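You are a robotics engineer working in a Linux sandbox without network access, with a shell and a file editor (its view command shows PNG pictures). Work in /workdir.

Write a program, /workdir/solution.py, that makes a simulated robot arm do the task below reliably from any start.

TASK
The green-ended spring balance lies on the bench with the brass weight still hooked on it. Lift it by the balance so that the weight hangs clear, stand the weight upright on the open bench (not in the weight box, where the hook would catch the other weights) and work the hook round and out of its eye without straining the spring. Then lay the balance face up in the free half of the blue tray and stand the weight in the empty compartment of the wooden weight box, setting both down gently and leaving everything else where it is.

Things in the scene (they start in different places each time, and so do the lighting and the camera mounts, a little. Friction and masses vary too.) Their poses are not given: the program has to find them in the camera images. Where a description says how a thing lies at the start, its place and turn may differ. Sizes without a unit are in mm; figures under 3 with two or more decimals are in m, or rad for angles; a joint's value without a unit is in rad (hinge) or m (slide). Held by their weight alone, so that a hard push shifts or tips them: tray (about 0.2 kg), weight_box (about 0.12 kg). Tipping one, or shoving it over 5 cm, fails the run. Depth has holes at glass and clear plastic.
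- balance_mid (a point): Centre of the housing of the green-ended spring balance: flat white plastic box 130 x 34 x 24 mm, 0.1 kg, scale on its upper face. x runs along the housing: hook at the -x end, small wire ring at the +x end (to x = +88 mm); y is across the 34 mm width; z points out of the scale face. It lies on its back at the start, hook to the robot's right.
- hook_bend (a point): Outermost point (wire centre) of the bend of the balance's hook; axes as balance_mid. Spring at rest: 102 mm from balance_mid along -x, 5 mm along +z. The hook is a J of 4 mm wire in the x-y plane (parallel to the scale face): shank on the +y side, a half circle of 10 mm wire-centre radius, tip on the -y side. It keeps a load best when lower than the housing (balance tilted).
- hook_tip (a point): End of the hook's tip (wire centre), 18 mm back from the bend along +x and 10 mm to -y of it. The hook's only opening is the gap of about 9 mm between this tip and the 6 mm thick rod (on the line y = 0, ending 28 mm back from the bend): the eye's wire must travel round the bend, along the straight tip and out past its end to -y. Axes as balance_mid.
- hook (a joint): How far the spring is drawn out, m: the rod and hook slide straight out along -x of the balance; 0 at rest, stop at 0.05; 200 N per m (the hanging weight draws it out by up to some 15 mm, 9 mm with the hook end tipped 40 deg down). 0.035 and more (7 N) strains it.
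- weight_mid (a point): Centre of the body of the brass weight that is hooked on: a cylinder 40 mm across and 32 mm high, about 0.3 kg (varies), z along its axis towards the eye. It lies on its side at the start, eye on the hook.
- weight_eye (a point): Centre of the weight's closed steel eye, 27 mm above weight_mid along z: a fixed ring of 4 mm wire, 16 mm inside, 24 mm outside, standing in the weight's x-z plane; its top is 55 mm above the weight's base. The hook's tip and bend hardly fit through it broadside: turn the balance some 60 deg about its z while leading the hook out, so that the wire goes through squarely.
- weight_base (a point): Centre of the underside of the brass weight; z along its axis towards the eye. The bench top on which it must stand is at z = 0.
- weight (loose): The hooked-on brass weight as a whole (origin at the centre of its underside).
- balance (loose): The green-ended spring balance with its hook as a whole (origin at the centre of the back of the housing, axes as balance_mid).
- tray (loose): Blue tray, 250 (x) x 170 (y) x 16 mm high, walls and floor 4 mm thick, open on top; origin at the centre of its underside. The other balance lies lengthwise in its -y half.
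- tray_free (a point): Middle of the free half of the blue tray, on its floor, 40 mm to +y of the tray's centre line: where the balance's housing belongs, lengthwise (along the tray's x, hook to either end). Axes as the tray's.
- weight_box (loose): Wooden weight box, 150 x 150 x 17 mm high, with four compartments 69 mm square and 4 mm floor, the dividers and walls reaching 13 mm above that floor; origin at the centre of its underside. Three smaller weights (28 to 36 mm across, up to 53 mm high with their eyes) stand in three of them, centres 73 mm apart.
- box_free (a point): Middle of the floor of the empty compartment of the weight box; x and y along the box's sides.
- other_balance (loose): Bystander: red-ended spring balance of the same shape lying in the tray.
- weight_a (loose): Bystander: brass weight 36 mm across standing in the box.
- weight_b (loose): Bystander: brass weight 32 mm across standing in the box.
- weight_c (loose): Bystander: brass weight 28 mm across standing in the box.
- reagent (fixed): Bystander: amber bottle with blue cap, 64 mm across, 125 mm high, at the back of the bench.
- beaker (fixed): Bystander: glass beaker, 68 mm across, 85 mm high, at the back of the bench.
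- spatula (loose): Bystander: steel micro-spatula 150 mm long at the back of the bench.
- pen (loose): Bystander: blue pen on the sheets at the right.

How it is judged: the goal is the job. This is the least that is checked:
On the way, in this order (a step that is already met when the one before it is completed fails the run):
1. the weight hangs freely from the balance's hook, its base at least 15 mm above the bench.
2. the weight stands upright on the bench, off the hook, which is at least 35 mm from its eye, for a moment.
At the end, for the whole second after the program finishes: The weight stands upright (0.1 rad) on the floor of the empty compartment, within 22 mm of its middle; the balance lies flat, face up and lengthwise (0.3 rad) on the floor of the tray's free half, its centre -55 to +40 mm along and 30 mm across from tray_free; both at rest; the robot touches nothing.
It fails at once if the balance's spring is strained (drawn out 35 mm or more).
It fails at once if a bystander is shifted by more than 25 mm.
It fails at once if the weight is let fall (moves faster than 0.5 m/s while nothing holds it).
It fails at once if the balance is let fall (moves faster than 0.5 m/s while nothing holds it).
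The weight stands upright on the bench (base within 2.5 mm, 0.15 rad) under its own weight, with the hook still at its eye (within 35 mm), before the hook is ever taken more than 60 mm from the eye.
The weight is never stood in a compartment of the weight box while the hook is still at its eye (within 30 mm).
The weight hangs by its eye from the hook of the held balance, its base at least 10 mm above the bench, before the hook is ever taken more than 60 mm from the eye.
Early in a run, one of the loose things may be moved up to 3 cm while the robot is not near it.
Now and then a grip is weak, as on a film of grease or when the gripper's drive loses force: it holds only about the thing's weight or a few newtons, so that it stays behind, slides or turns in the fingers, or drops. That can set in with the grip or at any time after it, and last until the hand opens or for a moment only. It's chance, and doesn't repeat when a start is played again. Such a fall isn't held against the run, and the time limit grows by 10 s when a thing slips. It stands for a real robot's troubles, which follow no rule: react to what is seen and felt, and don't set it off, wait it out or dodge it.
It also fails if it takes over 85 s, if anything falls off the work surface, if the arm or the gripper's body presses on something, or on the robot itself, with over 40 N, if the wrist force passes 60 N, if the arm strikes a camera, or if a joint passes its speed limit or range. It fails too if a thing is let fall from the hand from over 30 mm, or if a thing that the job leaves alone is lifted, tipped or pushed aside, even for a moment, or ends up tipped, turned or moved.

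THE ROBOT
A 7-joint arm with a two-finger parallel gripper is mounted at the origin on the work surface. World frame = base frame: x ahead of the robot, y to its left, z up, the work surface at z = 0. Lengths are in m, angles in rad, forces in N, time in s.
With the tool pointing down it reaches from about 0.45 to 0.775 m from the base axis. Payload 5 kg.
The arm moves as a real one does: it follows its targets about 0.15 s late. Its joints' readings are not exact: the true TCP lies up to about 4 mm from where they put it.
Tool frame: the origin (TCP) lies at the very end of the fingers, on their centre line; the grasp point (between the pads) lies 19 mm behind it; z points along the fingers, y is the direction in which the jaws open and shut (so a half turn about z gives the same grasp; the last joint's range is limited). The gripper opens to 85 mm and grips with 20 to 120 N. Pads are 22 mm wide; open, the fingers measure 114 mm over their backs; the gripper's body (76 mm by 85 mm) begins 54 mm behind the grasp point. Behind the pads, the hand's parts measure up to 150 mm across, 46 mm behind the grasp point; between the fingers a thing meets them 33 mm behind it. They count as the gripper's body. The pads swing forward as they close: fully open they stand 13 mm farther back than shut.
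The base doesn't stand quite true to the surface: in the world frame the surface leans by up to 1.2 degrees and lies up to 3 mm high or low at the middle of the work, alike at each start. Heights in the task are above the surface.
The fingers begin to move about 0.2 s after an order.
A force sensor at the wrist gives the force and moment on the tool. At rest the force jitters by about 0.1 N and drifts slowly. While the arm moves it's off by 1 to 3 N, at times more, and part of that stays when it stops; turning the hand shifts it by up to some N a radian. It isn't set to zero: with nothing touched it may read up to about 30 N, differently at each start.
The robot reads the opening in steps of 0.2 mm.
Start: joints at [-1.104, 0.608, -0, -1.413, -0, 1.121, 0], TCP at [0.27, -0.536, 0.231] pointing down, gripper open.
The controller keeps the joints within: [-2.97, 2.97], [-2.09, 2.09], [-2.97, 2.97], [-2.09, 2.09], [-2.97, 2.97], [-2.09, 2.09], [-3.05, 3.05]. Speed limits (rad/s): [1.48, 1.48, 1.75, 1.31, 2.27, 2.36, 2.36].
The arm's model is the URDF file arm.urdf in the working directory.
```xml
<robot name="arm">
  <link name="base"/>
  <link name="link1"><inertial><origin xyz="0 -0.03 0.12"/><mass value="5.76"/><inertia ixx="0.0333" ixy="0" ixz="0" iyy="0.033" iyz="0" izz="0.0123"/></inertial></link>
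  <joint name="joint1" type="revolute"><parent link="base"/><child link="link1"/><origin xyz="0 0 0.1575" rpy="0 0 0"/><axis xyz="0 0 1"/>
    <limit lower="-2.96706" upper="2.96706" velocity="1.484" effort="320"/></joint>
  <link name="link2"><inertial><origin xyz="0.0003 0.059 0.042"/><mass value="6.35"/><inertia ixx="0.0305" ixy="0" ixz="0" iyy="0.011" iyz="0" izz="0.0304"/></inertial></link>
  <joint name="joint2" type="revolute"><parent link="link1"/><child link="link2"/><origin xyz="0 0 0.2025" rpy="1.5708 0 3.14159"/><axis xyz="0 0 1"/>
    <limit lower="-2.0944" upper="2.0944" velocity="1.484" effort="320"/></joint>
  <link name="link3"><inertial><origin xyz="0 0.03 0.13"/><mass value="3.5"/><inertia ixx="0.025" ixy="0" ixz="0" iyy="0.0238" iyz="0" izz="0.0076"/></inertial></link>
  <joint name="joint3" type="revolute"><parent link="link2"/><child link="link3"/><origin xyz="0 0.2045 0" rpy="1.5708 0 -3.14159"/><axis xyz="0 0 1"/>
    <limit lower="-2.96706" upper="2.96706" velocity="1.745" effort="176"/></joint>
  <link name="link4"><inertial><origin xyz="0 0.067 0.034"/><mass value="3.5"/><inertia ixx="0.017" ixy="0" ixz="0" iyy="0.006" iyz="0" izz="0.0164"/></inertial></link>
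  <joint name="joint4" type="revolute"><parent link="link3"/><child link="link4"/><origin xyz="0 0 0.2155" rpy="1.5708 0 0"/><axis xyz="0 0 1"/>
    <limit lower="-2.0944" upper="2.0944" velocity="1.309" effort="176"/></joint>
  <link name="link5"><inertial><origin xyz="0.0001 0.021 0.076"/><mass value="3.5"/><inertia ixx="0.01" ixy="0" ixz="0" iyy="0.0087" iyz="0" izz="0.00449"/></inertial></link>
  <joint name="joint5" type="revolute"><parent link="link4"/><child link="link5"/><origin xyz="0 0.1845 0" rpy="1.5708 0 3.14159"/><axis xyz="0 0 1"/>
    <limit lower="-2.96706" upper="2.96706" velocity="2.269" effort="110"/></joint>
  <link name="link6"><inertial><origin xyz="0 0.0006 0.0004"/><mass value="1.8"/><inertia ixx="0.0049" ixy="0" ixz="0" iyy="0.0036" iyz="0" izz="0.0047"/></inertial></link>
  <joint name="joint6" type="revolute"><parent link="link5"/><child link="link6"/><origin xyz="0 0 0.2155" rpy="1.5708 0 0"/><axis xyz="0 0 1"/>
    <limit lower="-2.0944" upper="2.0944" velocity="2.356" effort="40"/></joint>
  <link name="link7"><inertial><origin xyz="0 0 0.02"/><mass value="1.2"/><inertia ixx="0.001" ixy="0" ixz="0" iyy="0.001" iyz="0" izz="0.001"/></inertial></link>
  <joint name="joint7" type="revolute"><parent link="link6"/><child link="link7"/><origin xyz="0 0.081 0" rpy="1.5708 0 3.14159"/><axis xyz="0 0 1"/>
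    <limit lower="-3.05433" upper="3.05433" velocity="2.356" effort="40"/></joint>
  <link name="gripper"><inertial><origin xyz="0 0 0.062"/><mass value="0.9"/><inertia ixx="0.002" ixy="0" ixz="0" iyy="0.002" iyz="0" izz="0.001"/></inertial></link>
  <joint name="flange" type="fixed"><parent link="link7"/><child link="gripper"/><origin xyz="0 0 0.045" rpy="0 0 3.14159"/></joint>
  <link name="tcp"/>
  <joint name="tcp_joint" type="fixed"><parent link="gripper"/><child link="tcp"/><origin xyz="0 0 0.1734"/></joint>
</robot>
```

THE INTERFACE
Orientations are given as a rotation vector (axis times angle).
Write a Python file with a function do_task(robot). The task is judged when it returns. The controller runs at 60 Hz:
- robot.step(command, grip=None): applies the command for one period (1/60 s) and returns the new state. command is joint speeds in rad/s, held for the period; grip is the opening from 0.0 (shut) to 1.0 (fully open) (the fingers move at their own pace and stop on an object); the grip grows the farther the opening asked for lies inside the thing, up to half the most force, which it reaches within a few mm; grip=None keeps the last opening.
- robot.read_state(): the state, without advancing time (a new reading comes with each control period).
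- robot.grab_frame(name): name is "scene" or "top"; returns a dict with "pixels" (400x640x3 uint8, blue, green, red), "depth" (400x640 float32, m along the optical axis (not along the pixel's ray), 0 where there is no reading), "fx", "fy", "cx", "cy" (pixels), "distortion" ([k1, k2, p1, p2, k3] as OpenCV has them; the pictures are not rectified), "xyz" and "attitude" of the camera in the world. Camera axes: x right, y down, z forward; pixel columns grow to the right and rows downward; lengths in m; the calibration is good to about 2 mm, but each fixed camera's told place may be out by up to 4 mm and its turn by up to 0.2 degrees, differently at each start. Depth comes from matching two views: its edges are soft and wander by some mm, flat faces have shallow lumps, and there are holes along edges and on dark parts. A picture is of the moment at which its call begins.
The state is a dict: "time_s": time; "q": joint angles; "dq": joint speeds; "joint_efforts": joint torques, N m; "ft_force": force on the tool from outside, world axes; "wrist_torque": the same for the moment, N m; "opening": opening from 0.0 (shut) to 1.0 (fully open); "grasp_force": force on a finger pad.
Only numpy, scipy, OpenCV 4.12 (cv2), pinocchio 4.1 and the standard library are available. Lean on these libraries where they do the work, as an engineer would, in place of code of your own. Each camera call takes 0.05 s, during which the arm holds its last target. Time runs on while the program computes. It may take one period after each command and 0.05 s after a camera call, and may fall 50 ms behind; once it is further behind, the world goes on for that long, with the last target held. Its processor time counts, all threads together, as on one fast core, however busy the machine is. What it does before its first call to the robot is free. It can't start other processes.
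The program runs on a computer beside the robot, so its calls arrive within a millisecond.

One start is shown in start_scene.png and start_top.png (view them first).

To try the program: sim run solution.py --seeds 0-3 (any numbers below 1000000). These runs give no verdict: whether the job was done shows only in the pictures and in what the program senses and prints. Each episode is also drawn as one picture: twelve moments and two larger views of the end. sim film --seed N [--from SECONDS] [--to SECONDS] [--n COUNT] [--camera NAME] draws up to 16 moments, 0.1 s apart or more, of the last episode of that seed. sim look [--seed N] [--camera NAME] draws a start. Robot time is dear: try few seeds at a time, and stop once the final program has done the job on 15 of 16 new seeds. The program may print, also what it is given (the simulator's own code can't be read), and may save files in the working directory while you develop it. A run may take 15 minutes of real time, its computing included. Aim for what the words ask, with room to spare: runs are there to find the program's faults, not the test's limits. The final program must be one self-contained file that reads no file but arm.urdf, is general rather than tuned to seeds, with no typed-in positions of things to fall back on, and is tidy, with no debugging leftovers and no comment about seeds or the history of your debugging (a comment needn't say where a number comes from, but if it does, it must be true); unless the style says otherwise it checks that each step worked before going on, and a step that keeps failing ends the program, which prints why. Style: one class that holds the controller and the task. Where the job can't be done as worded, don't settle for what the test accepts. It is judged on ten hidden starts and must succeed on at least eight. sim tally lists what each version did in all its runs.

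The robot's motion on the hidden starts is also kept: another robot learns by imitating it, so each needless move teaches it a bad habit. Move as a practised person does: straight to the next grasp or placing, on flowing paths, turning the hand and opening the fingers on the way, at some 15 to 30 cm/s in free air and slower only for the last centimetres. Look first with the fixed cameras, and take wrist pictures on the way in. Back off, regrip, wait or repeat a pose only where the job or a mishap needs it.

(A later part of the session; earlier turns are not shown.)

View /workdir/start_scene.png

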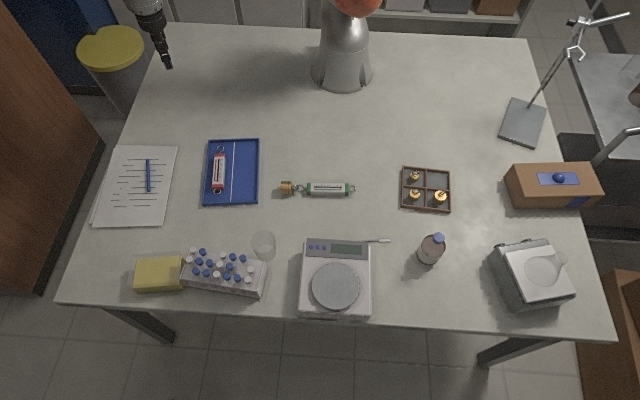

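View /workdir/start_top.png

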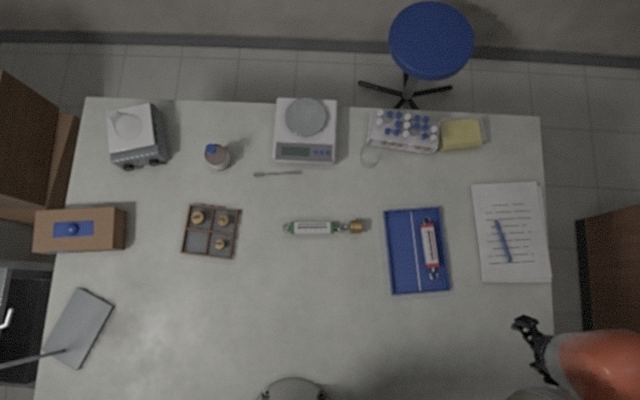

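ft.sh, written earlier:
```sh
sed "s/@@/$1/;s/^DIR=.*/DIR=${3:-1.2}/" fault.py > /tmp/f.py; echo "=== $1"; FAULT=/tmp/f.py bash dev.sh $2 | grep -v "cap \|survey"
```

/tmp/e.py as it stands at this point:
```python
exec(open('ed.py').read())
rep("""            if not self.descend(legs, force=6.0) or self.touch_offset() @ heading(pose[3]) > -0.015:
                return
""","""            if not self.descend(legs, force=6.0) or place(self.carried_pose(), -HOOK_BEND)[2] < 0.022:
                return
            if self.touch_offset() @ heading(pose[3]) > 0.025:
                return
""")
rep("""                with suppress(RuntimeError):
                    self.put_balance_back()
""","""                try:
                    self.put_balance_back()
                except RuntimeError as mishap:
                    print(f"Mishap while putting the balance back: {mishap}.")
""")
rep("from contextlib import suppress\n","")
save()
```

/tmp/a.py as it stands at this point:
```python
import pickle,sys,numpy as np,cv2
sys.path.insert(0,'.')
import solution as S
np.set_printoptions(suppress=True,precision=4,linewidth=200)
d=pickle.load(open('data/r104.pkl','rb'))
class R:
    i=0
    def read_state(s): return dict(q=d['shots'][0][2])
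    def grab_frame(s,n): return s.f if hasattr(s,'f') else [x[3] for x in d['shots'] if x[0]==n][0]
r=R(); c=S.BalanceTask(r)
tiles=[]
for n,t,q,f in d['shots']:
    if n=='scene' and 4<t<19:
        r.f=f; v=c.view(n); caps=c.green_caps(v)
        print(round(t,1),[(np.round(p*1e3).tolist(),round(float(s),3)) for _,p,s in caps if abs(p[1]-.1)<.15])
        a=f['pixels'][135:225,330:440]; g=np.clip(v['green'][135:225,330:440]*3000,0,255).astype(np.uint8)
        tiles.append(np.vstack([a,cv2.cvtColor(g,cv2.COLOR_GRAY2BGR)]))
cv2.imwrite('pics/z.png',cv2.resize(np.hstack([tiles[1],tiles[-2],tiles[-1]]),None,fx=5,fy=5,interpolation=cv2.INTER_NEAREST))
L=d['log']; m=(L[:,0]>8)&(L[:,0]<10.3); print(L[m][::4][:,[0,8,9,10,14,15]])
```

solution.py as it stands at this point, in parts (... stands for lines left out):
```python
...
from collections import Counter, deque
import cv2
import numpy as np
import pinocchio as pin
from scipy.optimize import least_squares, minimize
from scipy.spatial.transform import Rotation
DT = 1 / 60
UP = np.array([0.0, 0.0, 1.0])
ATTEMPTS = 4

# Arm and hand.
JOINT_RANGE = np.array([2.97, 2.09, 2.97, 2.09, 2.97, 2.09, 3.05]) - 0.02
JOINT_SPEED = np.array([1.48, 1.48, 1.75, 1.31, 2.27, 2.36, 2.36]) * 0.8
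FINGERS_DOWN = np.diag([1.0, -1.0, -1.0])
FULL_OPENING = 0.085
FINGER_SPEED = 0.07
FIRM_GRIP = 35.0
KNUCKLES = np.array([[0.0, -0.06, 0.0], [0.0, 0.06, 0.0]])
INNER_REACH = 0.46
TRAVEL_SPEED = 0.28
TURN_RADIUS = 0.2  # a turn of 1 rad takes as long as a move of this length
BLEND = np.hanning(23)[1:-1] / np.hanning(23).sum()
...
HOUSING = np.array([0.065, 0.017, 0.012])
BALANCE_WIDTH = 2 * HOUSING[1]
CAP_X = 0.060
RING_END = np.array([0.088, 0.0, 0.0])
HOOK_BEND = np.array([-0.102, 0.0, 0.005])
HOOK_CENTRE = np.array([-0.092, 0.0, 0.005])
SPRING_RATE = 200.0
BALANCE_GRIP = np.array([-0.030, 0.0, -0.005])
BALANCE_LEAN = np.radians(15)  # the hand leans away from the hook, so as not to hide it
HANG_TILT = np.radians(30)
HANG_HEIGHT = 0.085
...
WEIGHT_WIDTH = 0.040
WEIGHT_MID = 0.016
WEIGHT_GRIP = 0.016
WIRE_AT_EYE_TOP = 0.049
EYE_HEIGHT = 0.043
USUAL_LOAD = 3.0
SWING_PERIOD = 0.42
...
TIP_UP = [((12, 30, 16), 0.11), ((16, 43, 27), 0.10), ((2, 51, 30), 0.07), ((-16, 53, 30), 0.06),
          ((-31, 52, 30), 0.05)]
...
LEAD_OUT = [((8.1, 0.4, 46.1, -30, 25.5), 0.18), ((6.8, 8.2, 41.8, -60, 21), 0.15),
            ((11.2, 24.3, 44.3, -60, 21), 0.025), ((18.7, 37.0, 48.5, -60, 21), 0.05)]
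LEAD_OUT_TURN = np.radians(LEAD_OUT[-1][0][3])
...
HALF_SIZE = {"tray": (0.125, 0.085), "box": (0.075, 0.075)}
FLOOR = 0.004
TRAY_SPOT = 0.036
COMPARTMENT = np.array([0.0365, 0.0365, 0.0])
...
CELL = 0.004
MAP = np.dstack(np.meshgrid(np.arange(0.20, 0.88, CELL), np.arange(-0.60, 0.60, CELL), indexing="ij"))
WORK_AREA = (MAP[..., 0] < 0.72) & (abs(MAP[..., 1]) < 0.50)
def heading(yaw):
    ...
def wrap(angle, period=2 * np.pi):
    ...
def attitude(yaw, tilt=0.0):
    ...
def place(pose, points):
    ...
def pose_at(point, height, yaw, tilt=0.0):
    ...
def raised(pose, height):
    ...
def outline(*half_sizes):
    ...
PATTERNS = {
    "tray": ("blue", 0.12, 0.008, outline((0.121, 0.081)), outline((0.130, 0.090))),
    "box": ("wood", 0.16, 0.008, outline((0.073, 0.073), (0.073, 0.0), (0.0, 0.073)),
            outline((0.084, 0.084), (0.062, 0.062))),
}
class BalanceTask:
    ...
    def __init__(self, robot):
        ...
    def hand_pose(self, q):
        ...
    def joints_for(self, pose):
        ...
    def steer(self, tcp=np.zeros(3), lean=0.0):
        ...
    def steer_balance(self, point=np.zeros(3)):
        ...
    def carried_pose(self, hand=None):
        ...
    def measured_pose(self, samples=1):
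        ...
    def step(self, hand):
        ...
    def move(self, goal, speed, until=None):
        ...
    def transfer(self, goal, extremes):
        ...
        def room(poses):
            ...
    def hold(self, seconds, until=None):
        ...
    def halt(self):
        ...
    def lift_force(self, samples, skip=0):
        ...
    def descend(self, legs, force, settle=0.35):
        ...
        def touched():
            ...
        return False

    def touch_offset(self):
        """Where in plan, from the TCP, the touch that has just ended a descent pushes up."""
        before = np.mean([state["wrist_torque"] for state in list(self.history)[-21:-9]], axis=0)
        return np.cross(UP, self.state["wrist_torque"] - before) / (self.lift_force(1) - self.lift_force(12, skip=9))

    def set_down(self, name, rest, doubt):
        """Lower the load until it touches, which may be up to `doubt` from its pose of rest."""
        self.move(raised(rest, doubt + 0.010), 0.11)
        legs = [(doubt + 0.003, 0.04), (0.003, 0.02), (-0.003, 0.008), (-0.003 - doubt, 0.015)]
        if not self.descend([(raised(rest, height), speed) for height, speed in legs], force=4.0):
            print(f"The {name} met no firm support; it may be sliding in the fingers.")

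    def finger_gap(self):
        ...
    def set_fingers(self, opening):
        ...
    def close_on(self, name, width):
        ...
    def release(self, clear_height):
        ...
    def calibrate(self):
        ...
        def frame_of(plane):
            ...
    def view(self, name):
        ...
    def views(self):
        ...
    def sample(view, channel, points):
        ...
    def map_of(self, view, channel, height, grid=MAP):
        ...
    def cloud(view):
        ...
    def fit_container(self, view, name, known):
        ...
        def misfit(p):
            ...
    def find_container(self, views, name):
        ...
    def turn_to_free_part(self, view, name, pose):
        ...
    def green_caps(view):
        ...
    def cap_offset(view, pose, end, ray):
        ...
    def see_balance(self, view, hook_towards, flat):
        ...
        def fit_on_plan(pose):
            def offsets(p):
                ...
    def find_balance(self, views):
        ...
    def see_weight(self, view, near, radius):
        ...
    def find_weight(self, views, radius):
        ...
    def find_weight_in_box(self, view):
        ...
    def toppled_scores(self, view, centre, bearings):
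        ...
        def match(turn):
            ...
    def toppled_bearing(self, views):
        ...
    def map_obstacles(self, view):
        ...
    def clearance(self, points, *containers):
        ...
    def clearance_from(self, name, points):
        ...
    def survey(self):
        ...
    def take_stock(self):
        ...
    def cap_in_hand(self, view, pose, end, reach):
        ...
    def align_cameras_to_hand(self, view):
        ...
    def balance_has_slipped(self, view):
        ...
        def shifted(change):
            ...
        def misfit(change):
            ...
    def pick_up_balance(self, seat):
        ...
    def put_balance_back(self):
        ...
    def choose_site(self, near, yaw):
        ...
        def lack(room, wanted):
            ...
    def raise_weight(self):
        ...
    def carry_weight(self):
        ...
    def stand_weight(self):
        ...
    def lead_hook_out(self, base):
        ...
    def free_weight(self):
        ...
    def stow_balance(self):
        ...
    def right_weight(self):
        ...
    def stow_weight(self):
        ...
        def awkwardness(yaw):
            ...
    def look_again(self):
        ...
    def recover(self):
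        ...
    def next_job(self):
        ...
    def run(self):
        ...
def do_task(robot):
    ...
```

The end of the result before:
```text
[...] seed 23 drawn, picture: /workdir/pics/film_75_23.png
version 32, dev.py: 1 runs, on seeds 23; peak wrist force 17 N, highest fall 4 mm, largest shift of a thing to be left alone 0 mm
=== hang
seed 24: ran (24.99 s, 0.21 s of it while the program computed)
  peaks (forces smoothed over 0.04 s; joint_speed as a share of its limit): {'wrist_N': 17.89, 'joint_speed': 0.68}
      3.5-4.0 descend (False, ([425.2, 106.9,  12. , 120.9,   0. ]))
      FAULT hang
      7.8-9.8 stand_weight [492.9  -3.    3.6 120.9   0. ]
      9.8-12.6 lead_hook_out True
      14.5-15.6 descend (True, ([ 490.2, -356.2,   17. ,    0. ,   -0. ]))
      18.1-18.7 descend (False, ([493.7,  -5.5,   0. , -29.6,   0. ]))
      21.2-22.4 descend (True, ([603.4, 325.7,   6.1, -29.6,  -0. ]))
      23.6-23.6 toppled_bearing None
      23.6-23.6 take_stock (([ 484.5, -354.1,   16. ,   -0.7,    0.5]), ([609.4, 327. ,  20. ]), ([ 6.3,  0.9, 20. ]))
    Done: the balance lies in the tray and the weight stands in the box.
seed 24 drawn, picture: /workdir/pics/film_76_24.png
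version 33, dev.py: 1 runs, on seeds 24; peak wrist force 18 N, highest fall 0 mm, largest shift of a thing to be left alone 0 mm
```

```bash
cd /workdir && python3 -c "
import pickle,numpy as np
from solution import attitude
np.set_printoptions(suppress=True,precision=2,linewidth=200)
for s,yaw,ts in ((104,118.4,[10.1]),(22,124,[11.3,12.2]),(23,52.5,[16.2])):
  L=pickle.load(open(f'data/r{s}.pkl','rb'))['log']; R=attitude(np.radians(yaw))
  for t in ts:
    i=np.searchsorted(L[:,0],t); b=L[i-24:i-12].mean(0); X=L[i-12:i+16:2]
    print(s,t); print(np.c_[X[:,0],(X-b)[:,8:11]@R,(X-b)[:,11:14]@R])
"
```

```text
104 10.1
[[ 9.91 -0.09  0.19 -0.17  0.    0.01  0.  ]
 [ 9.94 -0.23  0.34 -0.18  0.    0.01  0.  ]
 [ 9.97  0.15  0.45 -0.02 -0.01  0.01  0.  ]
 [10.01  0.06  0.29 -0.1   0.02  0.02  0.  ]
 [10.04  1.59  1.31  5.06  0.12 -0.34  0.  ]
 [10.07  2.54  0.81 10.43  0.15 -0.49 -0.01]
 [10.11  2.72  0.57 10.72  0.11 -0.41  0.  ]
 [10.14  0.5   0.98  9.9   0.23  0.07 -0.01]
 [10.18 -0.71  1.03  7.15  0.29  0.26 -0.  ]
 [10.21 -0.41  0.9   4.87  0.24  0.18  0.  ]
 [10.24 -0.23  0.5   3.5   0.16  0.12  0.  ]
 [10.28 -0.3   0.32  2.35  0.1   0.09  0.  ]
 [10.31  0.17  0.16  0.87  0.   -0.07  0.01]
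 [10.34  0.09 -0.11  0.69 -0.   -0.06  0.01]]
22 11.3
[[11.1   0.34 -0.35  0.39  0.01 -0.1  -0.02]
 [11.13 -0.21 -0.57  0.11  0.   -0.1  -0.01]
 [11.17 -0.33 -0.36  0.25  0.01 -0.11 -0.01]
 [11.2  -0.68 -0.41  2.34  0.06 -0.02 -0.02]
 [11.23 -1.35  0.72  5.85  0.18  0.15 -0.02]
 [11.27 -1.84  0.8   8.75  0.27  0.24 -0.04]
 [11.3  -0.67 -0.37  4.91 -0.01  0.15 -0.02]
 [11.33 -1.42 -0.28  6.53 -0.02  0.2  -0.02]
 [11.37 -0.15 -0.36  5.23  0.01 -0.12 -0.02]
 [11.4   0.09 -0.2   3.81  0.   -0.24 -0.01]
 [11.43 -0.16 -0.47  2.24 -0.02 -0.2  -0.01]
 [11.47 -0.34 -0.19  0.92 -0.01 -0.17 -0.02]
 [11.5  -0.52 -0.24  0.07  0.   -0.12 -0.02]
 [11.53 -0.78 -0.08 -0.25  0.01 -0.13 -0.02]]
22 12.2
[[12.    0.1   0.19 -0.29  0.02 -0.02 -0.  ]
 [12.03  0.26 -0.    0.23  0.01 -0.03 -0.  ]
 [12.07  0.06  0.13 -0.14  0.01 -0.04 -0.01]
 [12.1   0.27  0.03 -0.2   0.01 -0.05 -0.01]
 [12.13 -0.21 -0.21  1.79  0.01  0.06 -0.01]
 [12.17 -0.54 -0.18  4.47  0.04  0.23 -0.02]
 [12.2  -0.76  0.14  6.72  0.11  0.33 -0.03]
 [12.23 -0.79  0.6   7.12  0.17  0.36 -0.04]
 [12.27 -0.42 -0.19  5.3  -0.01  0.33 -0.02]
 [12.3  -0.33 -0.1   5.03  0.03  0.12 -0.01]
 [12.33  0.54  0.26  3.77  0.07 -0.12 -0.02]
 [12.37  0.75  0.07  2.38  0.04 -0.17 -0.02]
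 [12.4   0.53 -0.07  1.59  0.   -0.13 -0.01]
 [12.43  0.27 -0.09  0.45 -0.   -0.11 -0.01]]
23 16.2
[[16.01  0.38 -0.24 -0.42 -0.   -0.05 -0.  ]
 [16.04  0.38 -0.35 -0.42 -0.   -0.07 -0.  ]
 [16.07  0.12 -0.23 -0.12 -0.   -0.08 -0.  ]
 [16.11  0.34 -0.43  1.92  0.02 -0.12  0.01]
 [16.14  1.42 -0.08  6.55  0.13 -0.2  -0.01]
 [16.18  2.61  0.1   8.65  0.19 -0.03 -0.02]
 [16.21  0.35 -0.26  8.56  0.03  0.38  0.01]
 [16.24 -0.69 -0.66  6.91 -0.1   0.37  0.02]
 [16.27 -1.18 -0.94  4.16 -0.11  0.31  0.01]
 [16.31 -0.61 -0.66  1.82 -0.05  0.11  0.01]
 [16.34 -0.12 -0.32 -0.05 -0.02 -0.05  0.01]
 [16.38 -0.02 -0.22 -0.53 -0.01 -0.08  0.01]
 [16.41 -0.25 -0.08 -0.42  0.01 -0.07  0.01]
 [16.44 -0.17 -0.18 -0.3   0.01 -0.07  0.  ]]
```

```bash
cd /workdir && cat > /tmp/c.py <<'E'
import pickle,sys,glob,numpy as np
sys.path.insert(0,'.')
from solution import *
np.set_printoptions(suppress=True,precision=0,linewidth=200)
m=pin.buildModelFromUrdf('arm.urdf'); dd=m.createData(); fid=m.getFrameId('tcp')
def R(q): pin.framesForwardKinematics(m,dd,q); return dd.oMf[fid].rotation.copy()
out=[]
for fn in glob.glob('data/r*.pkl'):
    d=pickle.load(open(fn,'rb')); L=d['log']; mk=[k for k in d['marks'] if k[0]=='descend']
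    if not mk: continue
    i=np.searchsorted(L[:,0],mk[-1][2]); X=L[i-5:i+45]-L[i-24:i-12].mean(0); r=R(L[i,1:8]); F=X[:,8:11]@r; M=X[:,11:14]@r
    if np.abs(F[:,:2]).max()<1.5: continue
    A=np.vstack([np.c_[-F[:,1],F[:,2],0*F[:,2]],np.c_[F[:,0],0*F[:,2],F[:,2]]]); out.append(np.linalg.lstsq(A,np.r_[M[:,0],M[:,1]],rcond=None)[0][0]*1e3)
print('lever to weight base',np.sort(out))
for D in (0.1734,0.2):
 for s,yaw,ts in ((104,118.4,[10.1]),(22,124,[11.3,12.2,13.2,14.2]),(23,52.5,[16.2,17.5])):
  L=pickle.load(open(f'data/r{s}.pkl','rb'))['log']
  for t in ts:
    i=np.searchsorted(L[:,0],t); X=L[i-3:i+7]-L[i-24:i-12].mean(0); F=X[:,8:11]; M=X[:,11:14]-np.cross(D*R(L[i,1:8])[:,2],F)
    print(D,s,t,(np.cross(UP,M)@heading(np.radians(yaw))/F[:,2]*1e3)[F[:,2]>4])
E
python3 /tmp/c.py
```

```text
lever to weight base [  7.  69.  88.  92. 117. 119. 132. 135. 136. 138. 146. 155. 163. 164. 168. 175. 176. 181. 183. 184.]
0.1734 104 10.1 [-44. -42. -43. -52. -59. -64. -64. -67. -69. -70.]
0.1734 22 11.3 [ 93.  89.  87.  76.  67.  87.  91. 112. 133.]
0.1734 22 12.2 [55. 53. 56. 62. 55. 38. 55. 74.]
0.1734 22 13.2 [68. 64. 66. 68. 56. 44. 43. 60. 72.]
0.1734 22 14.2 [71. 66. 64. 40. 47. 49.]
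0.1734 23 16.2 [-16. -51. -67. -54. -43. -38. -31. -27.]
0.1734 23 17.5 [ -9. -14. -22. -18. -48. -62. -54. -40.]
0.2 104 10.1 [-58. -55. -57. -66. -69. -72. -71. -72. -75. -75.]
0.2 22 11.3 [111. 107. 102.  92.  83. 105. 106. 125. 145.]
0.2 22 12.2 [71. 69. 72. 79. 71. 53. 72. 89.]
0.2 22 13.2 [86. 81. 83. 86. 69. 58. 60. 77. 88.]
0.2 22 14.2 [90. 83. 81. 60. 65. 67.]
0.2 23 16.2 [-22. -59. -72. -55. -43. -36. -26. -19.]
0.2 23 17.5 [-12. -17. -26. -21. -53. -65. -55. -39.]
```

```bash
cd /workdir && cat > /tmp/e.py <<'E'
exec(open('ed.py').read())
between("        before = np.mean([state[\"wrist_torque\"]","    def set_down(","""        wrenches = np.array([np.r_[state["ft_force"], state["wrist_torque"]] for state in self.history])
        force, moment = np.split(wrenches[-1] - wrenches[-21:-9].mean(axis=0), 2)
        to_tcp = -FLANGE_TO_TCP * attitude(*self.plan[-1][3:])[:, 2]
        return np.cross(UP, moment - np.cross(to_tcp, force)) / force[2]

""")
rep("FULL_OPENING = 0.085\n","FLANGE_TO_TCP = 0.1734\nFULL_OPENING = 0.085\n")
rep("@ heading(pose[3]) > 0.025","@ heading(pose[3]) > 0.02")
rep("""            if not self.descend(legs, force=6.0) or place(self.carried_pose(), -HOOK_BEND)[2] < 0.022:
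                return
            if self.touch_offset() @ heading(pose[3]) > 0.02:
                return
""","""            if not self.descend(legs, force=6.0):
                return
            housing_low = place(self.carried_pose(), -HOOK_BEND)[2] < 0.022
            if housing_low or self.touch_offset() @ heading(pose[3]) > 0.02:
                return
""")
save()
E
python3 /tmp/e.py
for a in "low 104 0.012" "false1 22 0.2" "low 20 0.016" "false1 25 -0.25"; do bash ft.sh $a | grep -v "toppled\|lead_hook"; sim tally | tail -2 | head -1; done
```

```text
=== low
seed 104: ran (36.96 s, 0.29 s of it while the program computed)
  peaks (forces smoothed over 0.04 s; joint_speed as a share of its limit): {'wrist_N': 12.64, 'joint_speed': 0.79}
      3.7-4.3 descend (False, ([578.1, 122. ,  12. , 118.4,   0. ]))
      FAULT low 0.012
      8.0-9.5 stand_weight !! the balance slipped in the fingers
    Mishap: the balance slipped in the fingers.
      9.5-10.1 descend (True, ([599.4,   9.2,  62.2, 118.4,  18. ]))
      touch along -39
      10.4-13.1 descend (True, ([599.3,   9.1,  66.1, 118.4, -20.1]))
      touch along 73
      9.5-13.1 put_balance_back None
      15.0-15.0 take_stock (([553.5,  94.5,  18.6, 117.4,  -6.9]), ([602. ,   7.7,  16. ]), ([ 79.6, 301.8,  16. ]))
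      16.4-16.9 descend (False, ([553.5,  94.5,  18.6, 117.4,  -6.9]))
      20.3-22.6 stand_weight [599.9   8.    0.3 117.4   0. ]
      26.9-27.8 descend (True, ([513.1, 354. ,  19.3,  -8.7,  -0. ]))
      30.4-30.9 descend (False, ([600.3,   8. ,   0. ,  28.9,   0. ]))
      33.0-34.3 descend (True, ([ 522.3, -293.9,    4.8,   28.8,   -0. ]))
      35.5-35.5 take_stock (([510.5, 354.6,  16. ,  -9.5,   0.2]), ([ 524.3, -291.1,   20. ]), ([ 2.2,  4.4, 20. ]))
    Done: the balance lies in the tray and the weight stands in the box.
seed 104 drawn, picture: /workdir/pics/film_77_104.png
version 34, dev.py: 1 runs, on seeds 104; peak wrist force 13 N, highest fall 0 mm, largest shift of a thing to be left alone 0 mm
=== false1
seed 22: ran (36.71 s, 0.19 s of it while the program computed)
  peaks (forces smoothed over 0.04 s; joint_speed as a share of its limit): {'wrist_N': 13.75, 'joint_speed': 0.79}
      3.9-4.4 descend (False, ([615.8, 167.7,  12. , 124. ,   0. ]))
      FAULT false1 0.2
      7.3-8.3 carry_weight !! the balance slipped in the fingers
    Mishap: the balance slipped in the fingers.
      8.3-11.3 descend (True, ([593.9,  76.5,  42.7, 124. ,  -3. ]))
      touch along 86
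      8.3-11.3 put_balance_back None
      13.1-13.1 take_stock (([537.1, 162.3,  17.5, 123.3,  -5.1]), ([596.1,  78.4,  16. ]), ([ 155.4, -252.7,   16. ]))
      14.5-15.1 descend (False, ([537.1, 162.3,  17.5, 123.3,  -5.1]))
      18.4-21.0 stand_weight [595.3  66.8  -3.4 123.3   0. ]
      25.9-27.2 descend (True, ([ 623.1, -327.2,   16.2,    3.5,   -0. ]))
      29.9-30.4 descend (False, ([597.5,  65.9,   0. ,  15.6,   0. ]))
      32.8-34.1 descend (True, ([440.4, 333.8,   5.1,  15.6,  -0. ]))
      35.3-35.3 take_stock (([ 621.1, -325.7,   16. ,    3.7,   -1.1]), ([443. , 332.3,  20. ]), ([ 2.8, -0.2, 20. ]))
    Done: the balance lies in the tray and the weight stands in the box.
seed 22 drawn, picture: /workdir/pics/film_78_22.png
version 35, dev.py: 1 runs, on seeds 22; peak wrist force 14 N, highest fall 2 mm, largest shift of a thing to be left alone 0 mm
=== low
seed 20: ran (47.37 s, 0.3 s of it while the program computed)
  peaks (forces smoothed over 0.04 s; joint_speed as a share of its limit): {'wrist_N': 17.86, 'joint_speed': 0.8}
      3.1-3.7 descend (False, ([428.5, -26.7,  12. , 105.8,   0. ]))
      FAULT low 0.016
      7.4-8.9 stand_weight !! the balance slipped in the fingers
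    Mishap: the balance slipped in the fingers.
      8.9-9.5 descend (True, ([ 463.5, -158.2,   59.8,  105.8,   21.2]))
      touch along -36
      9.8-12.2 descend (True, ([ 463.4, -158.3,   63.8,  105.8,  -15.4]))
      touch along 25
      8.9-12.2 put_balance_back None
      13.9-13.9 take_stock (([437.3, -65.6,  19.7, 106. ,  -7. ]), ([ 470. , -160.5,   16. ]), ([ -43.1, -359. ,   16. ]))
      15.2-15.8 descend (False, ([437.3, -65.6,  19.7, 106. ,  -7. ]))
      19.1-20.5 stand_weight !! the weight does not stand as it should
    Mishap: the weight does not stand as it should.
      20.5-21.1 descend (True, ([ 468.5, -148.3,   46.1,  106. ,   29.5]))
      touch along -23
      21.5-24.3 descend (True, ([ 468.5, -148.3,   50.1,  106. ,  -13.5]))
      20.5-24.3 put_balance_back None
      26.0-26.0 take_stock (([442.7, -54.6,  19.7, 106.3,  -7.7]), ([ 474. , -149.5,   16. ]), ([ -39.2, -348.5,   16. ]))
      27.3-27.9 descend (False, ([442.7, -54.6,  19.7, 106.3,  -7.7]))
      31.3-33.6 stand_weight [ 472.3 -153.2   -0.4  106.3    0. ]
      37.7-38.9 descend (True, ([ 474. , -320.7,   16.3,    0.7,   -0. ]))
      40.8-41.3 descend (False, ([ 471.7, -152.3,    0. ,   42.7,    0. ]))
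      43.5-44.7 descend (True, ([513.7, 197.6,   6.3,  42.7,  -0. ]))
      45.9-45.9 take_stock (([ 477.4, -324.2,   16. ,    1.9,    1.4]), ([514.9, 193.2,  20. ]), ([ 2.5, -7.5, 20. ]))
    Done: the balance lies in the tray and the weight stands in the box.
seed 20 drawn, picture: /workdir/pics/film_79_20.png
version 36, dev.py: 1 runs, on seeds 20; peak wrist force 18 N, highest fall 2 mm, largest shift of a thing to be left alone 0 mm
=== false1
seed 25: ran (38.43 s, 0.23 s of it while the program computed)
  peaks (forces smoothed over 0.04 s; joint_speed as a share of its limit): {'wrist_N': 14.57, 'joint_speed': 0.54}
      3.1-3.7 descend (False, ([519.9, -22.8,  12. ,  92.3,   0. ]))
      MOVED tray 4.3083 [8.1 2.3 0.  0.1 0. ]
      FAULT false1 -0.25
      6.6-7.4 carry_weight !! the balance slipped in the fingers
    Mishap: the balance slipped in the fingers.
      7.5-9.1 descend (True, ([ 527.5, -138.7,   54.2,   92.3,   15.7]))
      touch along -59
      9.4-12.5 descend (True, ([ 527.5, -138.7,   58.2,   92.3,  -22.5]))
      7.4-12.5 put_balance_back None
      14.3-14.3 take_stock (([525. , -40.5,  19. ,  89.9,  -6.6]), ([ 528.1, -141. ,   16. ]), ([127.8, 178.8,  16. ]))
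      15.7-16.2 descend (False, ([525. , -40.5,  19. ,  89.9,  -6.6]))
      19.6-22.1 stand_weight [ 527.9 -139.1   -1.5   89.9    0. ]
      27.2-28.5 descend (True, ([498.5, 446.6,  15.6,  -3. ,  -0. ]))
      31.9-32.4 descend (False, ([ 527.7, -138.9,    0. ,    6.5,    0. ]))
      34.5-35.8 descend (True, ([ 398.6, -319.6,    4.6,    6.5,   -0. ]))
      37.0-37.0 take_stock (([503.3, 443.7,  16. ,  -2.9,   0.8]), ([ 398.5, -321.4,   20. ]), ([ 1.5, -3.4, 20. ]))
    Done: the balance lies in the tray and the weight stands in the box.
seed 25 drawn, picture: /workdir/pics/film_80_25.png
version 37, dev.py: 1 runs, on seeds 25; peak wrist force 15 N, highest fall 1 mm, largest shift of a thing to be left alone 0 mm
```

```bash
cd /workdir && cat > /tmp/d.py <<'E'
import pickle,glob,numpy as np
np.set_printoptions(suppress=True,precision=1,linewidth=220)
L=pickle.load(open('data/r20.pkl','rb'))['log']; m=(L[:,0]>17.6)&(L[:,0]<21.2); X=L[m][::3]
print(np.round(np.c_[X[:,0],X[:,8:11],X[:,15]],2).tolist())
for fn in sorted(glob.glob('data/r*.pkl')):
    d=pickle.load(open(fn,'rb')); L=d['log']
    for k in d['marks']:
        if k[0]=='stand_weight':
            i,j=np.searchsorted(L[:,0],k[1:]); f=L[i:j,10]-L[i-12:i,10].mean(); f=np.convolve(f,np.ones(5)/5,'valid')
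            n=np.argmax(f>1.5); print(fn[5:-4],round(k[2]-k[1],1),'max before',f[:max(n-20,1)].max().round(1),f[:max(n-20,1)].min().round(1),'load',f[-5:].mean().round(1))
E
python3 /tmp/d.py
```

```text
[[17.62, 16.77, -11.5, 2.2, 59.55], [17.67, 16.51, -10.68, 2.27, 59.55], [17.72, 16.58, -11.38, 1.65, 59.55], [17.77, 16.32, -11.2, 1.91, 59.56], [17.82, 16.39, -11.36, 1.51, 59.56], [17.87, 17.22, -11.25, 0.84, 59.56], [17.92, 16.75, -11.55, 0.77, 59.56], [17.97, 16.53, -11.42, 0.12, 59.67], [18.02, 16.17, -11.99, -0.81, 59.67], [18.07, 16.06, -12.47, -1.51, 59.74], [18.12, 16.51, -11.88, -1.92, 59.79], [18.17, 15.99, -11.91, -2.13, 59.8], [18.22, 16.48, -11.84, -2.06, 59.79], [18.27, 16.63, -11.72, -2.17, 59.79], [18.32, 16.39, -11.68, -2.51, 59.8], [18.37, 16.58, -11.08, -2.78, 59.81], [18.42, 15.89, -11.19, -2.41, 59.8], [18.47, 16.38, -11.58, -1.7, 59.8], [18.52, 16.55, -11.97, 0.93, 59.04], [18.57, 15.79, -9.8, -2.52, 62.94], [18.62, 16.58, -11.24, -3.36, 62.93], [18.67, 16.53, -11.47, -0.3, 63.04], [18.72, 16.6, -11.74, -0.48, 63.09], [18.77, 16.26, -11.73, -2.75, 63.1], [18.82, 16.31, -11.45, -2.27, 63.03], [18.87, 16.31, -11.49, -1.3, 63.01], [18.92, 16.44, -11.34, -2.35, 63.06], [18.97, 16.48, -11.25, -1.93, 63.08], [19.02, 16.57, -11.39, -2.07, 63.05], [19.07, 16.27, -11.06, -1.91, 63.06], [19.12, 16.32, -11.18, -1.96, 63.06], [19.22, 16.63, -11.09, -2.09, 63.07], [19.27, 16.53, -11.15, -1.91, 63.07], [19.32, 16.44, -11.27, -1.78, 63.07], [19.37, 16.32, -11.23, -1.5, 63.06], [19.42, 16.38, -11.12, -1.54, 63.05], [19.47, 16.12, -11.1, -1.43, 63.05], [19.52, 16.51, -11.0, -1.19, 63.05], [19.57, 16.79, -11.27, -1.17, 63.06], [19.62, 16.25, -11.5, -1.68, 63.06], [19.67, 16.54, -11.55, -2.09, 63.06], [19.72, 16.4, -10.86, -2.27, 63.06], [19.77, 16.42, -11.61, -2.2, 63.06], [19.82, 16.3, -11.39, -1.81, 63.06], [19.87, 16.94, -11.38, -1.09, 63.06], [19.92, 16.5, -11.28, -0.59, 63.1], [19.97, 16.81, -11.18, -0.47, 63.16], [20.02, 16.77, -11.3, 0.42, 63.19], [20.07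, 16.39, -11.16, 1.05, 63.21], [20.12, 16.28, -11.28, 0.77, 63.22], [20.17, 16.32, -11.27, 0.67, 63.22], [20.22, 16.28, -11.32, 0.66, 63.22], [20.27, 16.51, -11.39, 1.05, 63.22], [20.37, 16.41, -11.4, 1.14, 63.22], [20.42, 16.27, -11.2, 0.96, 63.22], [20.47, 16.38, -11.28, 1.01, 63.22], [20.52, 16.35, -11.3, 1.04, 63.22], [20.57, 16.46, -11.24, 1.17, 63.22], [20.62, 16.45, -11.3, 1.08, 63.23], [20.67, 16.38, -11.4, 1.26, 63.23], [20.72, 16.3, -11.52, 1.14, 63.23], [20.77, 16.63, -11.32, 0.98, 63.23], [20.82, 16.6, -11.18, 0.84, 63.23], [20.87, 15.71, -11.35, 1.12, 63.23], [20.92, 16.01, -11.5, 1.25, 63.23], [20.97, 16.53, -11.77, 1.11, 63.23], [21.02, 16.66, -12.17, 1.01, 63.23], [21.07, 16.4, -11.81, 2.21, 63.34], [21.12, 16.44, -10.78, 6.95, 63.78], [21.17, 15.36, -8.67, 9.22, 64.07]]
r0 2.5 max before 0.8 -0.3 load 3.4
r1 2.2 max before 0.5 -0.8 load 2.2
r1 2.2 max before 0.5 -0.4 load 2.6
r10 2.2 max before 0.9 -0.8 load 2.7
r104 2.3 max before 0.7 -0.3 load 2.7
r11 2.3 max before 1.0 -0.1 load 3.2
r115 2.5 max before 0.6 -0.4 load 2.6
r12 2.2 max before 0.7 -0.4 load 2.9
r13 2.2 max before 0.5 -0.7 load 2.8
r2 2.3 max before 0.5 -0.8 load 2.3
r20 2.3 max before 1.0 -0.5 load 3.2
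r21 2.1 max before 0.8 -0.6 load 2.8
r22 2.6 max before 0.9 -0.3 load 3.1
r23 2.2 max before 0.7 -0.7 load 3.0
r24 2.0 max before 0.7 -0.6 load 2.2
r25 2.4 max before 0.7 -0.7 load 3.2
r3 2.5 max before 0.6 -0.3 load 3.0
r4 2.3 max before 0.7 -0.5 load 2.5
r5 2.1 max before 0.9 -0.2 load 2.9
r6 2.3 max before 0.6 -0.3 load 3.2
r7 2.3 max before 0.7 -0.6 load 3.3
r7 2.6 max before 0.8 -0.3 load 3.3
r8 2.4 max before 0.5 -0.5 load 2.8
r9 2.1 max before 0.7 -0.5 load 3.2
```

```bash
cd /workdir && awk 'length>120' solution.py; grep -n -A22 "def put_balance_back" solution.py; for r in 200-203 204-207 208-211 212-215; do sim run solution.py --seeds $r | grep -v "printed:"; sim tally | tail -1; done
```

```text
710:    def put_balance_back(self):
711-        """Lay a badly held balance on the bench, its hook left in the eye or well away from it."""
712-        self.steer_balance(HOOK_BEND)
713-        pose = self.carried_pose()
714-        flat_height = HOUSING[2] + HOOK_BEND[2]
715-        spot = pose[:3] if self.hooked else self.weight + 0.085 * heading(pose[3] + np.pi / 2)
716-        height = np.clip(pose[2], flat_height + 0.003, EYE_HEIGHT if self.hooked else flat_height + 0.003)
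717-        for _ in range(ATTEMPTS):
718-            resting = (flat_height - height) / (HOUSING[0] - HOOK_BEND[0])
719-            tilts = np.array([max(pose[4], resting + 0.12), resting + 0.12, resting - 0.2])
720-            tilts = np.clip(tilts, self.grip[1] - 0.85, self.grip[1] + 0.85)
721-            self.move(pose_at(spot, max(pose[2], height), pose[3], tilts[0]), 0.12)
722-            legs = [(pose_at(spot, height, pose[3], tilt), speed) for tilt, speed in zip(tilts, (0.04, 0.09, 0.03))]
723-            if not self.descend(legs, force=6.0):
724-                return
725-            housing_low = place(self.carried_pose(), -HOOK_BEND)[2] < 0.022
726-            if housing_low or self.touch_offset() @ heading(pose[3]) > 0.02:
727-                return
728-            # Only the hook end has landed: ease it off and go on lowering the other end.
729-            pose = raised(self.carried_pose(), 0.004)
730-            spot, height = pose[:3], pose[2]
731-            self.move(pose, 0.04)
732-            self.hold(0.25)
seed 200: ran (25.23 s, 0.23 s of it while the program computed)
  peaks (forces smoothed over 0.04 s; joint_speed as a share of its limit): {'wrist_N': 12.52, 'joint_speed': 0.79}
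    Done: the balance lies in the tray and the weight stands in the box.
seed 201: ran (29.3 s, 0.3 s of it while the program computed)
  peaks (forces smoothed over 0.04 s; joint_speed as a share of its limit): {'wrist_N': 18.49, 'joint_speed': 0.61}
    Mishap: the load has left the fingers.
    Done: the balance lies in the tray and the weight stands in the box.
seed 202: ran (24.69 s, 0.23 s of it while the program computed)
  peaks (forces smoothed over 0.04 s; joint_speed as a share of its limit): {'wrist_N': 16.14, 'joint_speed': 0.62}
    Done: the balance lies in the tray and the weight stands in the box.
seed 203: ran (24.95 s, 0.23 s of it while the program computed)
  peaks (forces smoothed over 0.04 s; joint_speed as a share of its limit): {'wrist_N': 16.62, 'joint_speed': 0.5}
    Done: the balance lies in the tray and the weight stands in the box.
seed 200 drawn, picture: /workdir/pics/film_84_200.png
seed 201 drawn, picture: /workdir/pics/film_84_201.png
seed 202 drawn, picture: /workdir/pics/film_84_202.png
seed 203 drawn, picture: /workdir/pics/film_84_203.png
4 run
version 38, solution.py as it stands: 4 runs, on seeds 200-203; peak wrist force 18 N, highest fall 1 mm, largest shift of a thing to be left alone 0 mm
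seed 204: ran (24.58 s, 0.2 s of it while the program computed)
  peaks (forces smoothed over 0.04 s; joint_speed as a share of its limit): {'wrist_N': 14.63, 'joint_speed': 0.47}
    Done: the balance lies in the tray and the weight stands in the box.
seed 205: ran (24.48 s, 0.2 s of it while the program computed)
  peaks (forces smoothed over 0.04 s; joint_speed as a share of its limit): {'wrist_N': 16.06, 'joint_speed': 0.54}
    Done: the balance lies in the tray and the weight stands in the box.
seed 206: ran (24.99 s, 0.21 s of it while the program computed)
  peaks (forces smoothed over 0.04 s; joint_speed as a share of its limit): {'wrist_N': 13.58, 'joint_speed': 0.76}
    Done: the balance lies in the tray and the weight stands in the box.
seed 207: ran (24.78 s, 0.2 s of it while the program computed)
  peaks (forces smoothed over 0.04 s; joint_speed as a share of its limit): {'wrist_N': 16.56, 'joint_speed': 0.48}
    Done: the balance lies in the tray and the weight stands in the box.
seed 204 drawn, picture: /workdir/pics/film_88_204.png
seed 205 drawn, picture: /workdir/pics/film_88_205.png
seed 206 drawn, picture: /workdir/pics/film_88_206.png
seed 207 drawn, picture: /workdir/pics/film_88_207.png
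4 run
version 38, solution.py as it stands: 8 runs, on seeds 200-207; peak wrist force 18 N, highest fall 1 mm, largest shift of a thing to be left alone 0 mm
seed 208: ran (24.28 s, 0.3 s of it while the program computed)
  peaks (forces smoothed over 0.04 s; joint_speed as a share of its limit): {'wrist_N': 16.72, 'joint_speed': 0.8}
    Done: the balance lies in the tray and the weight stands in the box.
seed 209: ran (24.17 s, 0.32 s of it while the program computed)
  peaks (forces smoothed over 0.04 s; joint_speed as a share of its limit): {'wrist_N': 13.82, 'joint_speed': 0.75}
    Done: the balance lies in the tray and the weight stands in the box.
seed 210: ran (25.04 s, 0.31 s of it while the program computed)
  peaks (forces smoothed over 0.04 s; joint_speed as a share of its limit): {'wrist_N': 13.34, 'joint_speed': 0.43}
    Done: the balance lies in the tray and the weight stands in the box.
seed 211: ran (24.32 s, 0.25 s of it while the program computed)
  peaks (forces smoothed over 0.04 s; joint_speed as a share of its limit): {'wrist_N': 14.18, 'joint_speed': 0.8}
    Done: the balance lies in the tray and the weight stands in the box.
seed 208 drawn, picture: /workdir/pics/film_92_208.png
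seed 209 drawn, picture: /workdir/pics/film_92_209.png
seed 210 drawn, picture: /workdir/pics/film_92_210.png
seed 211 drawn, picture: /workdir/pics/film_92_211.png
4 run
version 38, solution.py as it stands: 12 runs, on seeds 200-211; peak wrist force 18 N, highest fall 1 mm, largest shift of a thing to be left alone 0 mm
seed 212: ran (25.12 s, 0.21 s of it while the program computed)
  peaks (forces smoothed over 0.04 s; joint_speed as a share of its limit): {'wrist_N': 15.4, 'joint_speed': 0.59}
    Done: the balance lies in the tray and the weight stands in the box.
seed 213: ran (24.52 s, 0.22 s of it while the program computed)
  peaks (forces smoothed over 0.04 s; joint_speed as a share of its limit): {'wrist_N': 17.15, 'joint_speed': 0.64}
    Done: the balance lies in the tray and the weight stands in the box.
seed 214: ran (24.37 s, 0.2 s of it while the program computed)
  peaks (forces smoothed over 0.04 s; joint_speed as a share of its limit): {'wrist_N': 15.95, 'joint_speed': 0.48}
    Done: the balance lies in the tray and the weight stands in the box.
seed 215: ran (24.96 s, 0.21 s of it while the program computed)
  peaks (forces smoothed over 0.04 s; joint_speed as a share of its limit): {'wrist_N': 13.21, 'joint_speed': 0.7}
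    Done: the balance lies in the tray and the weight stands in the box.
seed 212 drawn, picture: /workdir/pics/film_96_212.png
seed 213 drawn, picture: /workdir/pics/film_96_213.png
seed 214 drawn, picture: /workdir/pics/film_96_214.png
seed 215 drawn, picture: /workdir/pics/film_96_215.png
4 run
version 38, solution.py as it stands: 16 runs, on seeds 200-215; peak wrist force 18 N, highest fall 1 mm, largest shift of a thing to be left alone 0 mm
```

```bash
cd /workdir && python3 -c "
import cv2,glob,numpy as np
t=[]
for s in range(200,216):
    im=cv2.imread(glob.glob(f'pics/film_*_{s}.png')[0])[790:990,690:1130].copy(); cv2.putText(im,str(s),(5,20),0,.7,(0,0,255),2); t.append(im)
cv2.imwrite('pics/z.png',np.vstack([np.hstack(t[i:i+4]) for i in range(0,16,4)]))"
```

View /workdir/pics/z.png

View /workdir/pics/film_84_201.png

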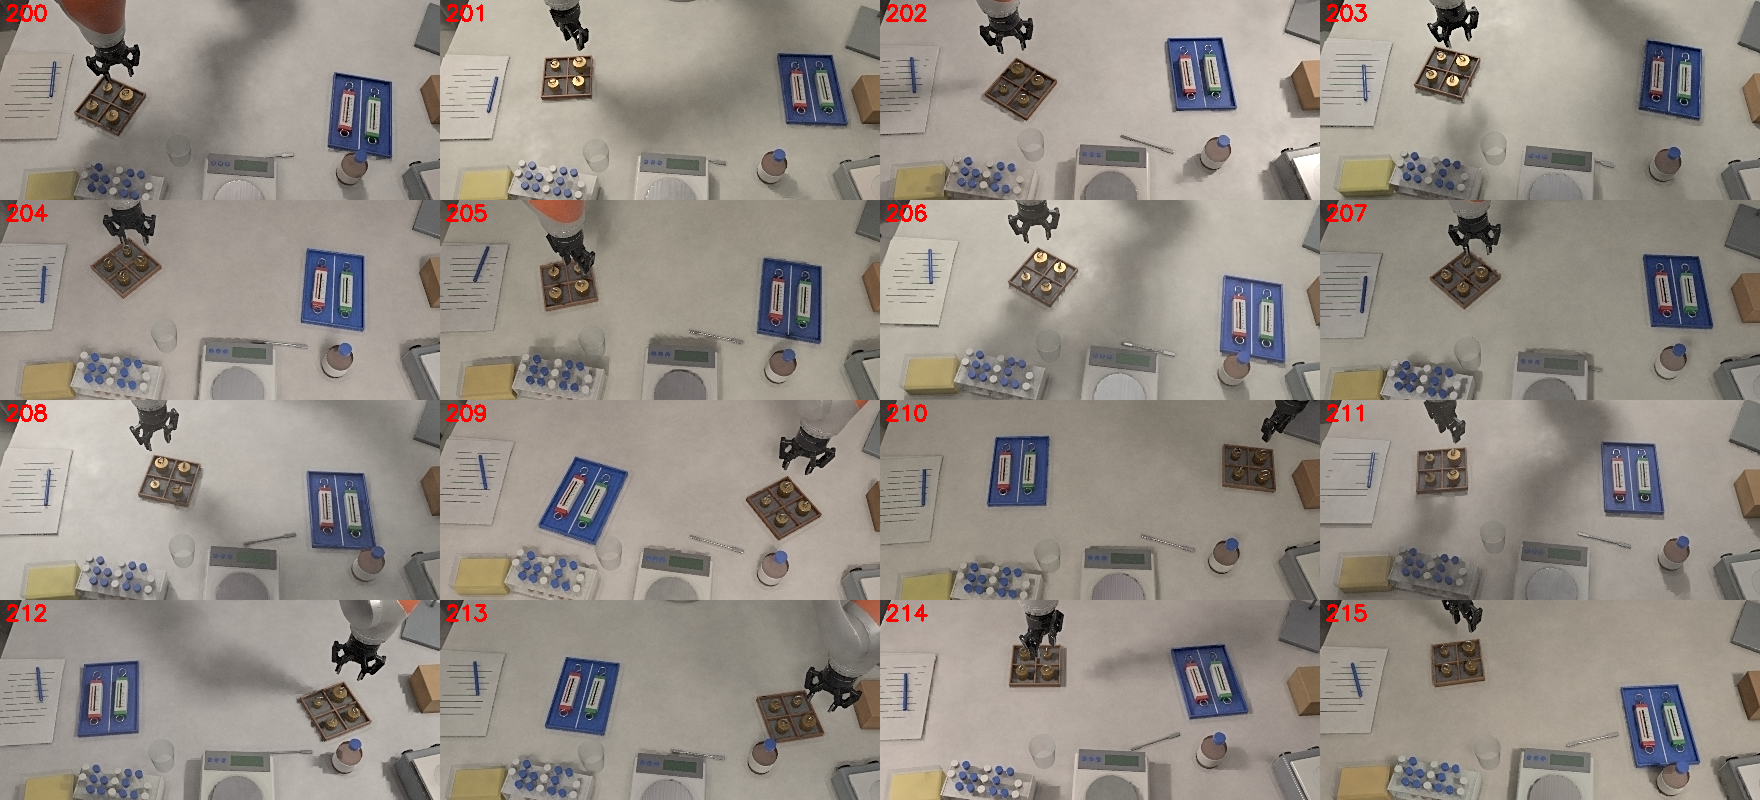

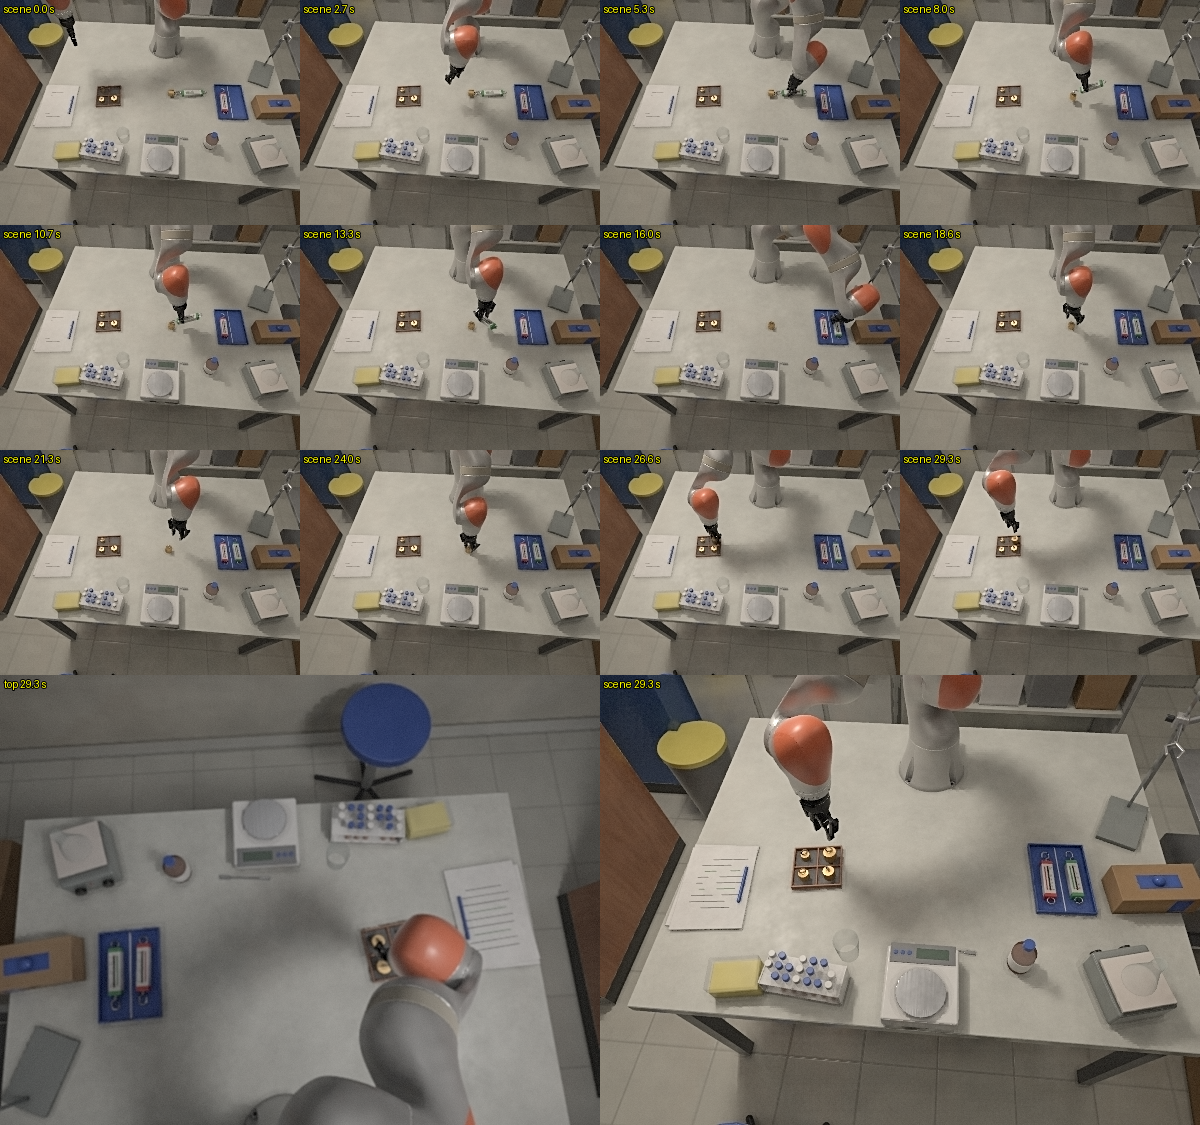

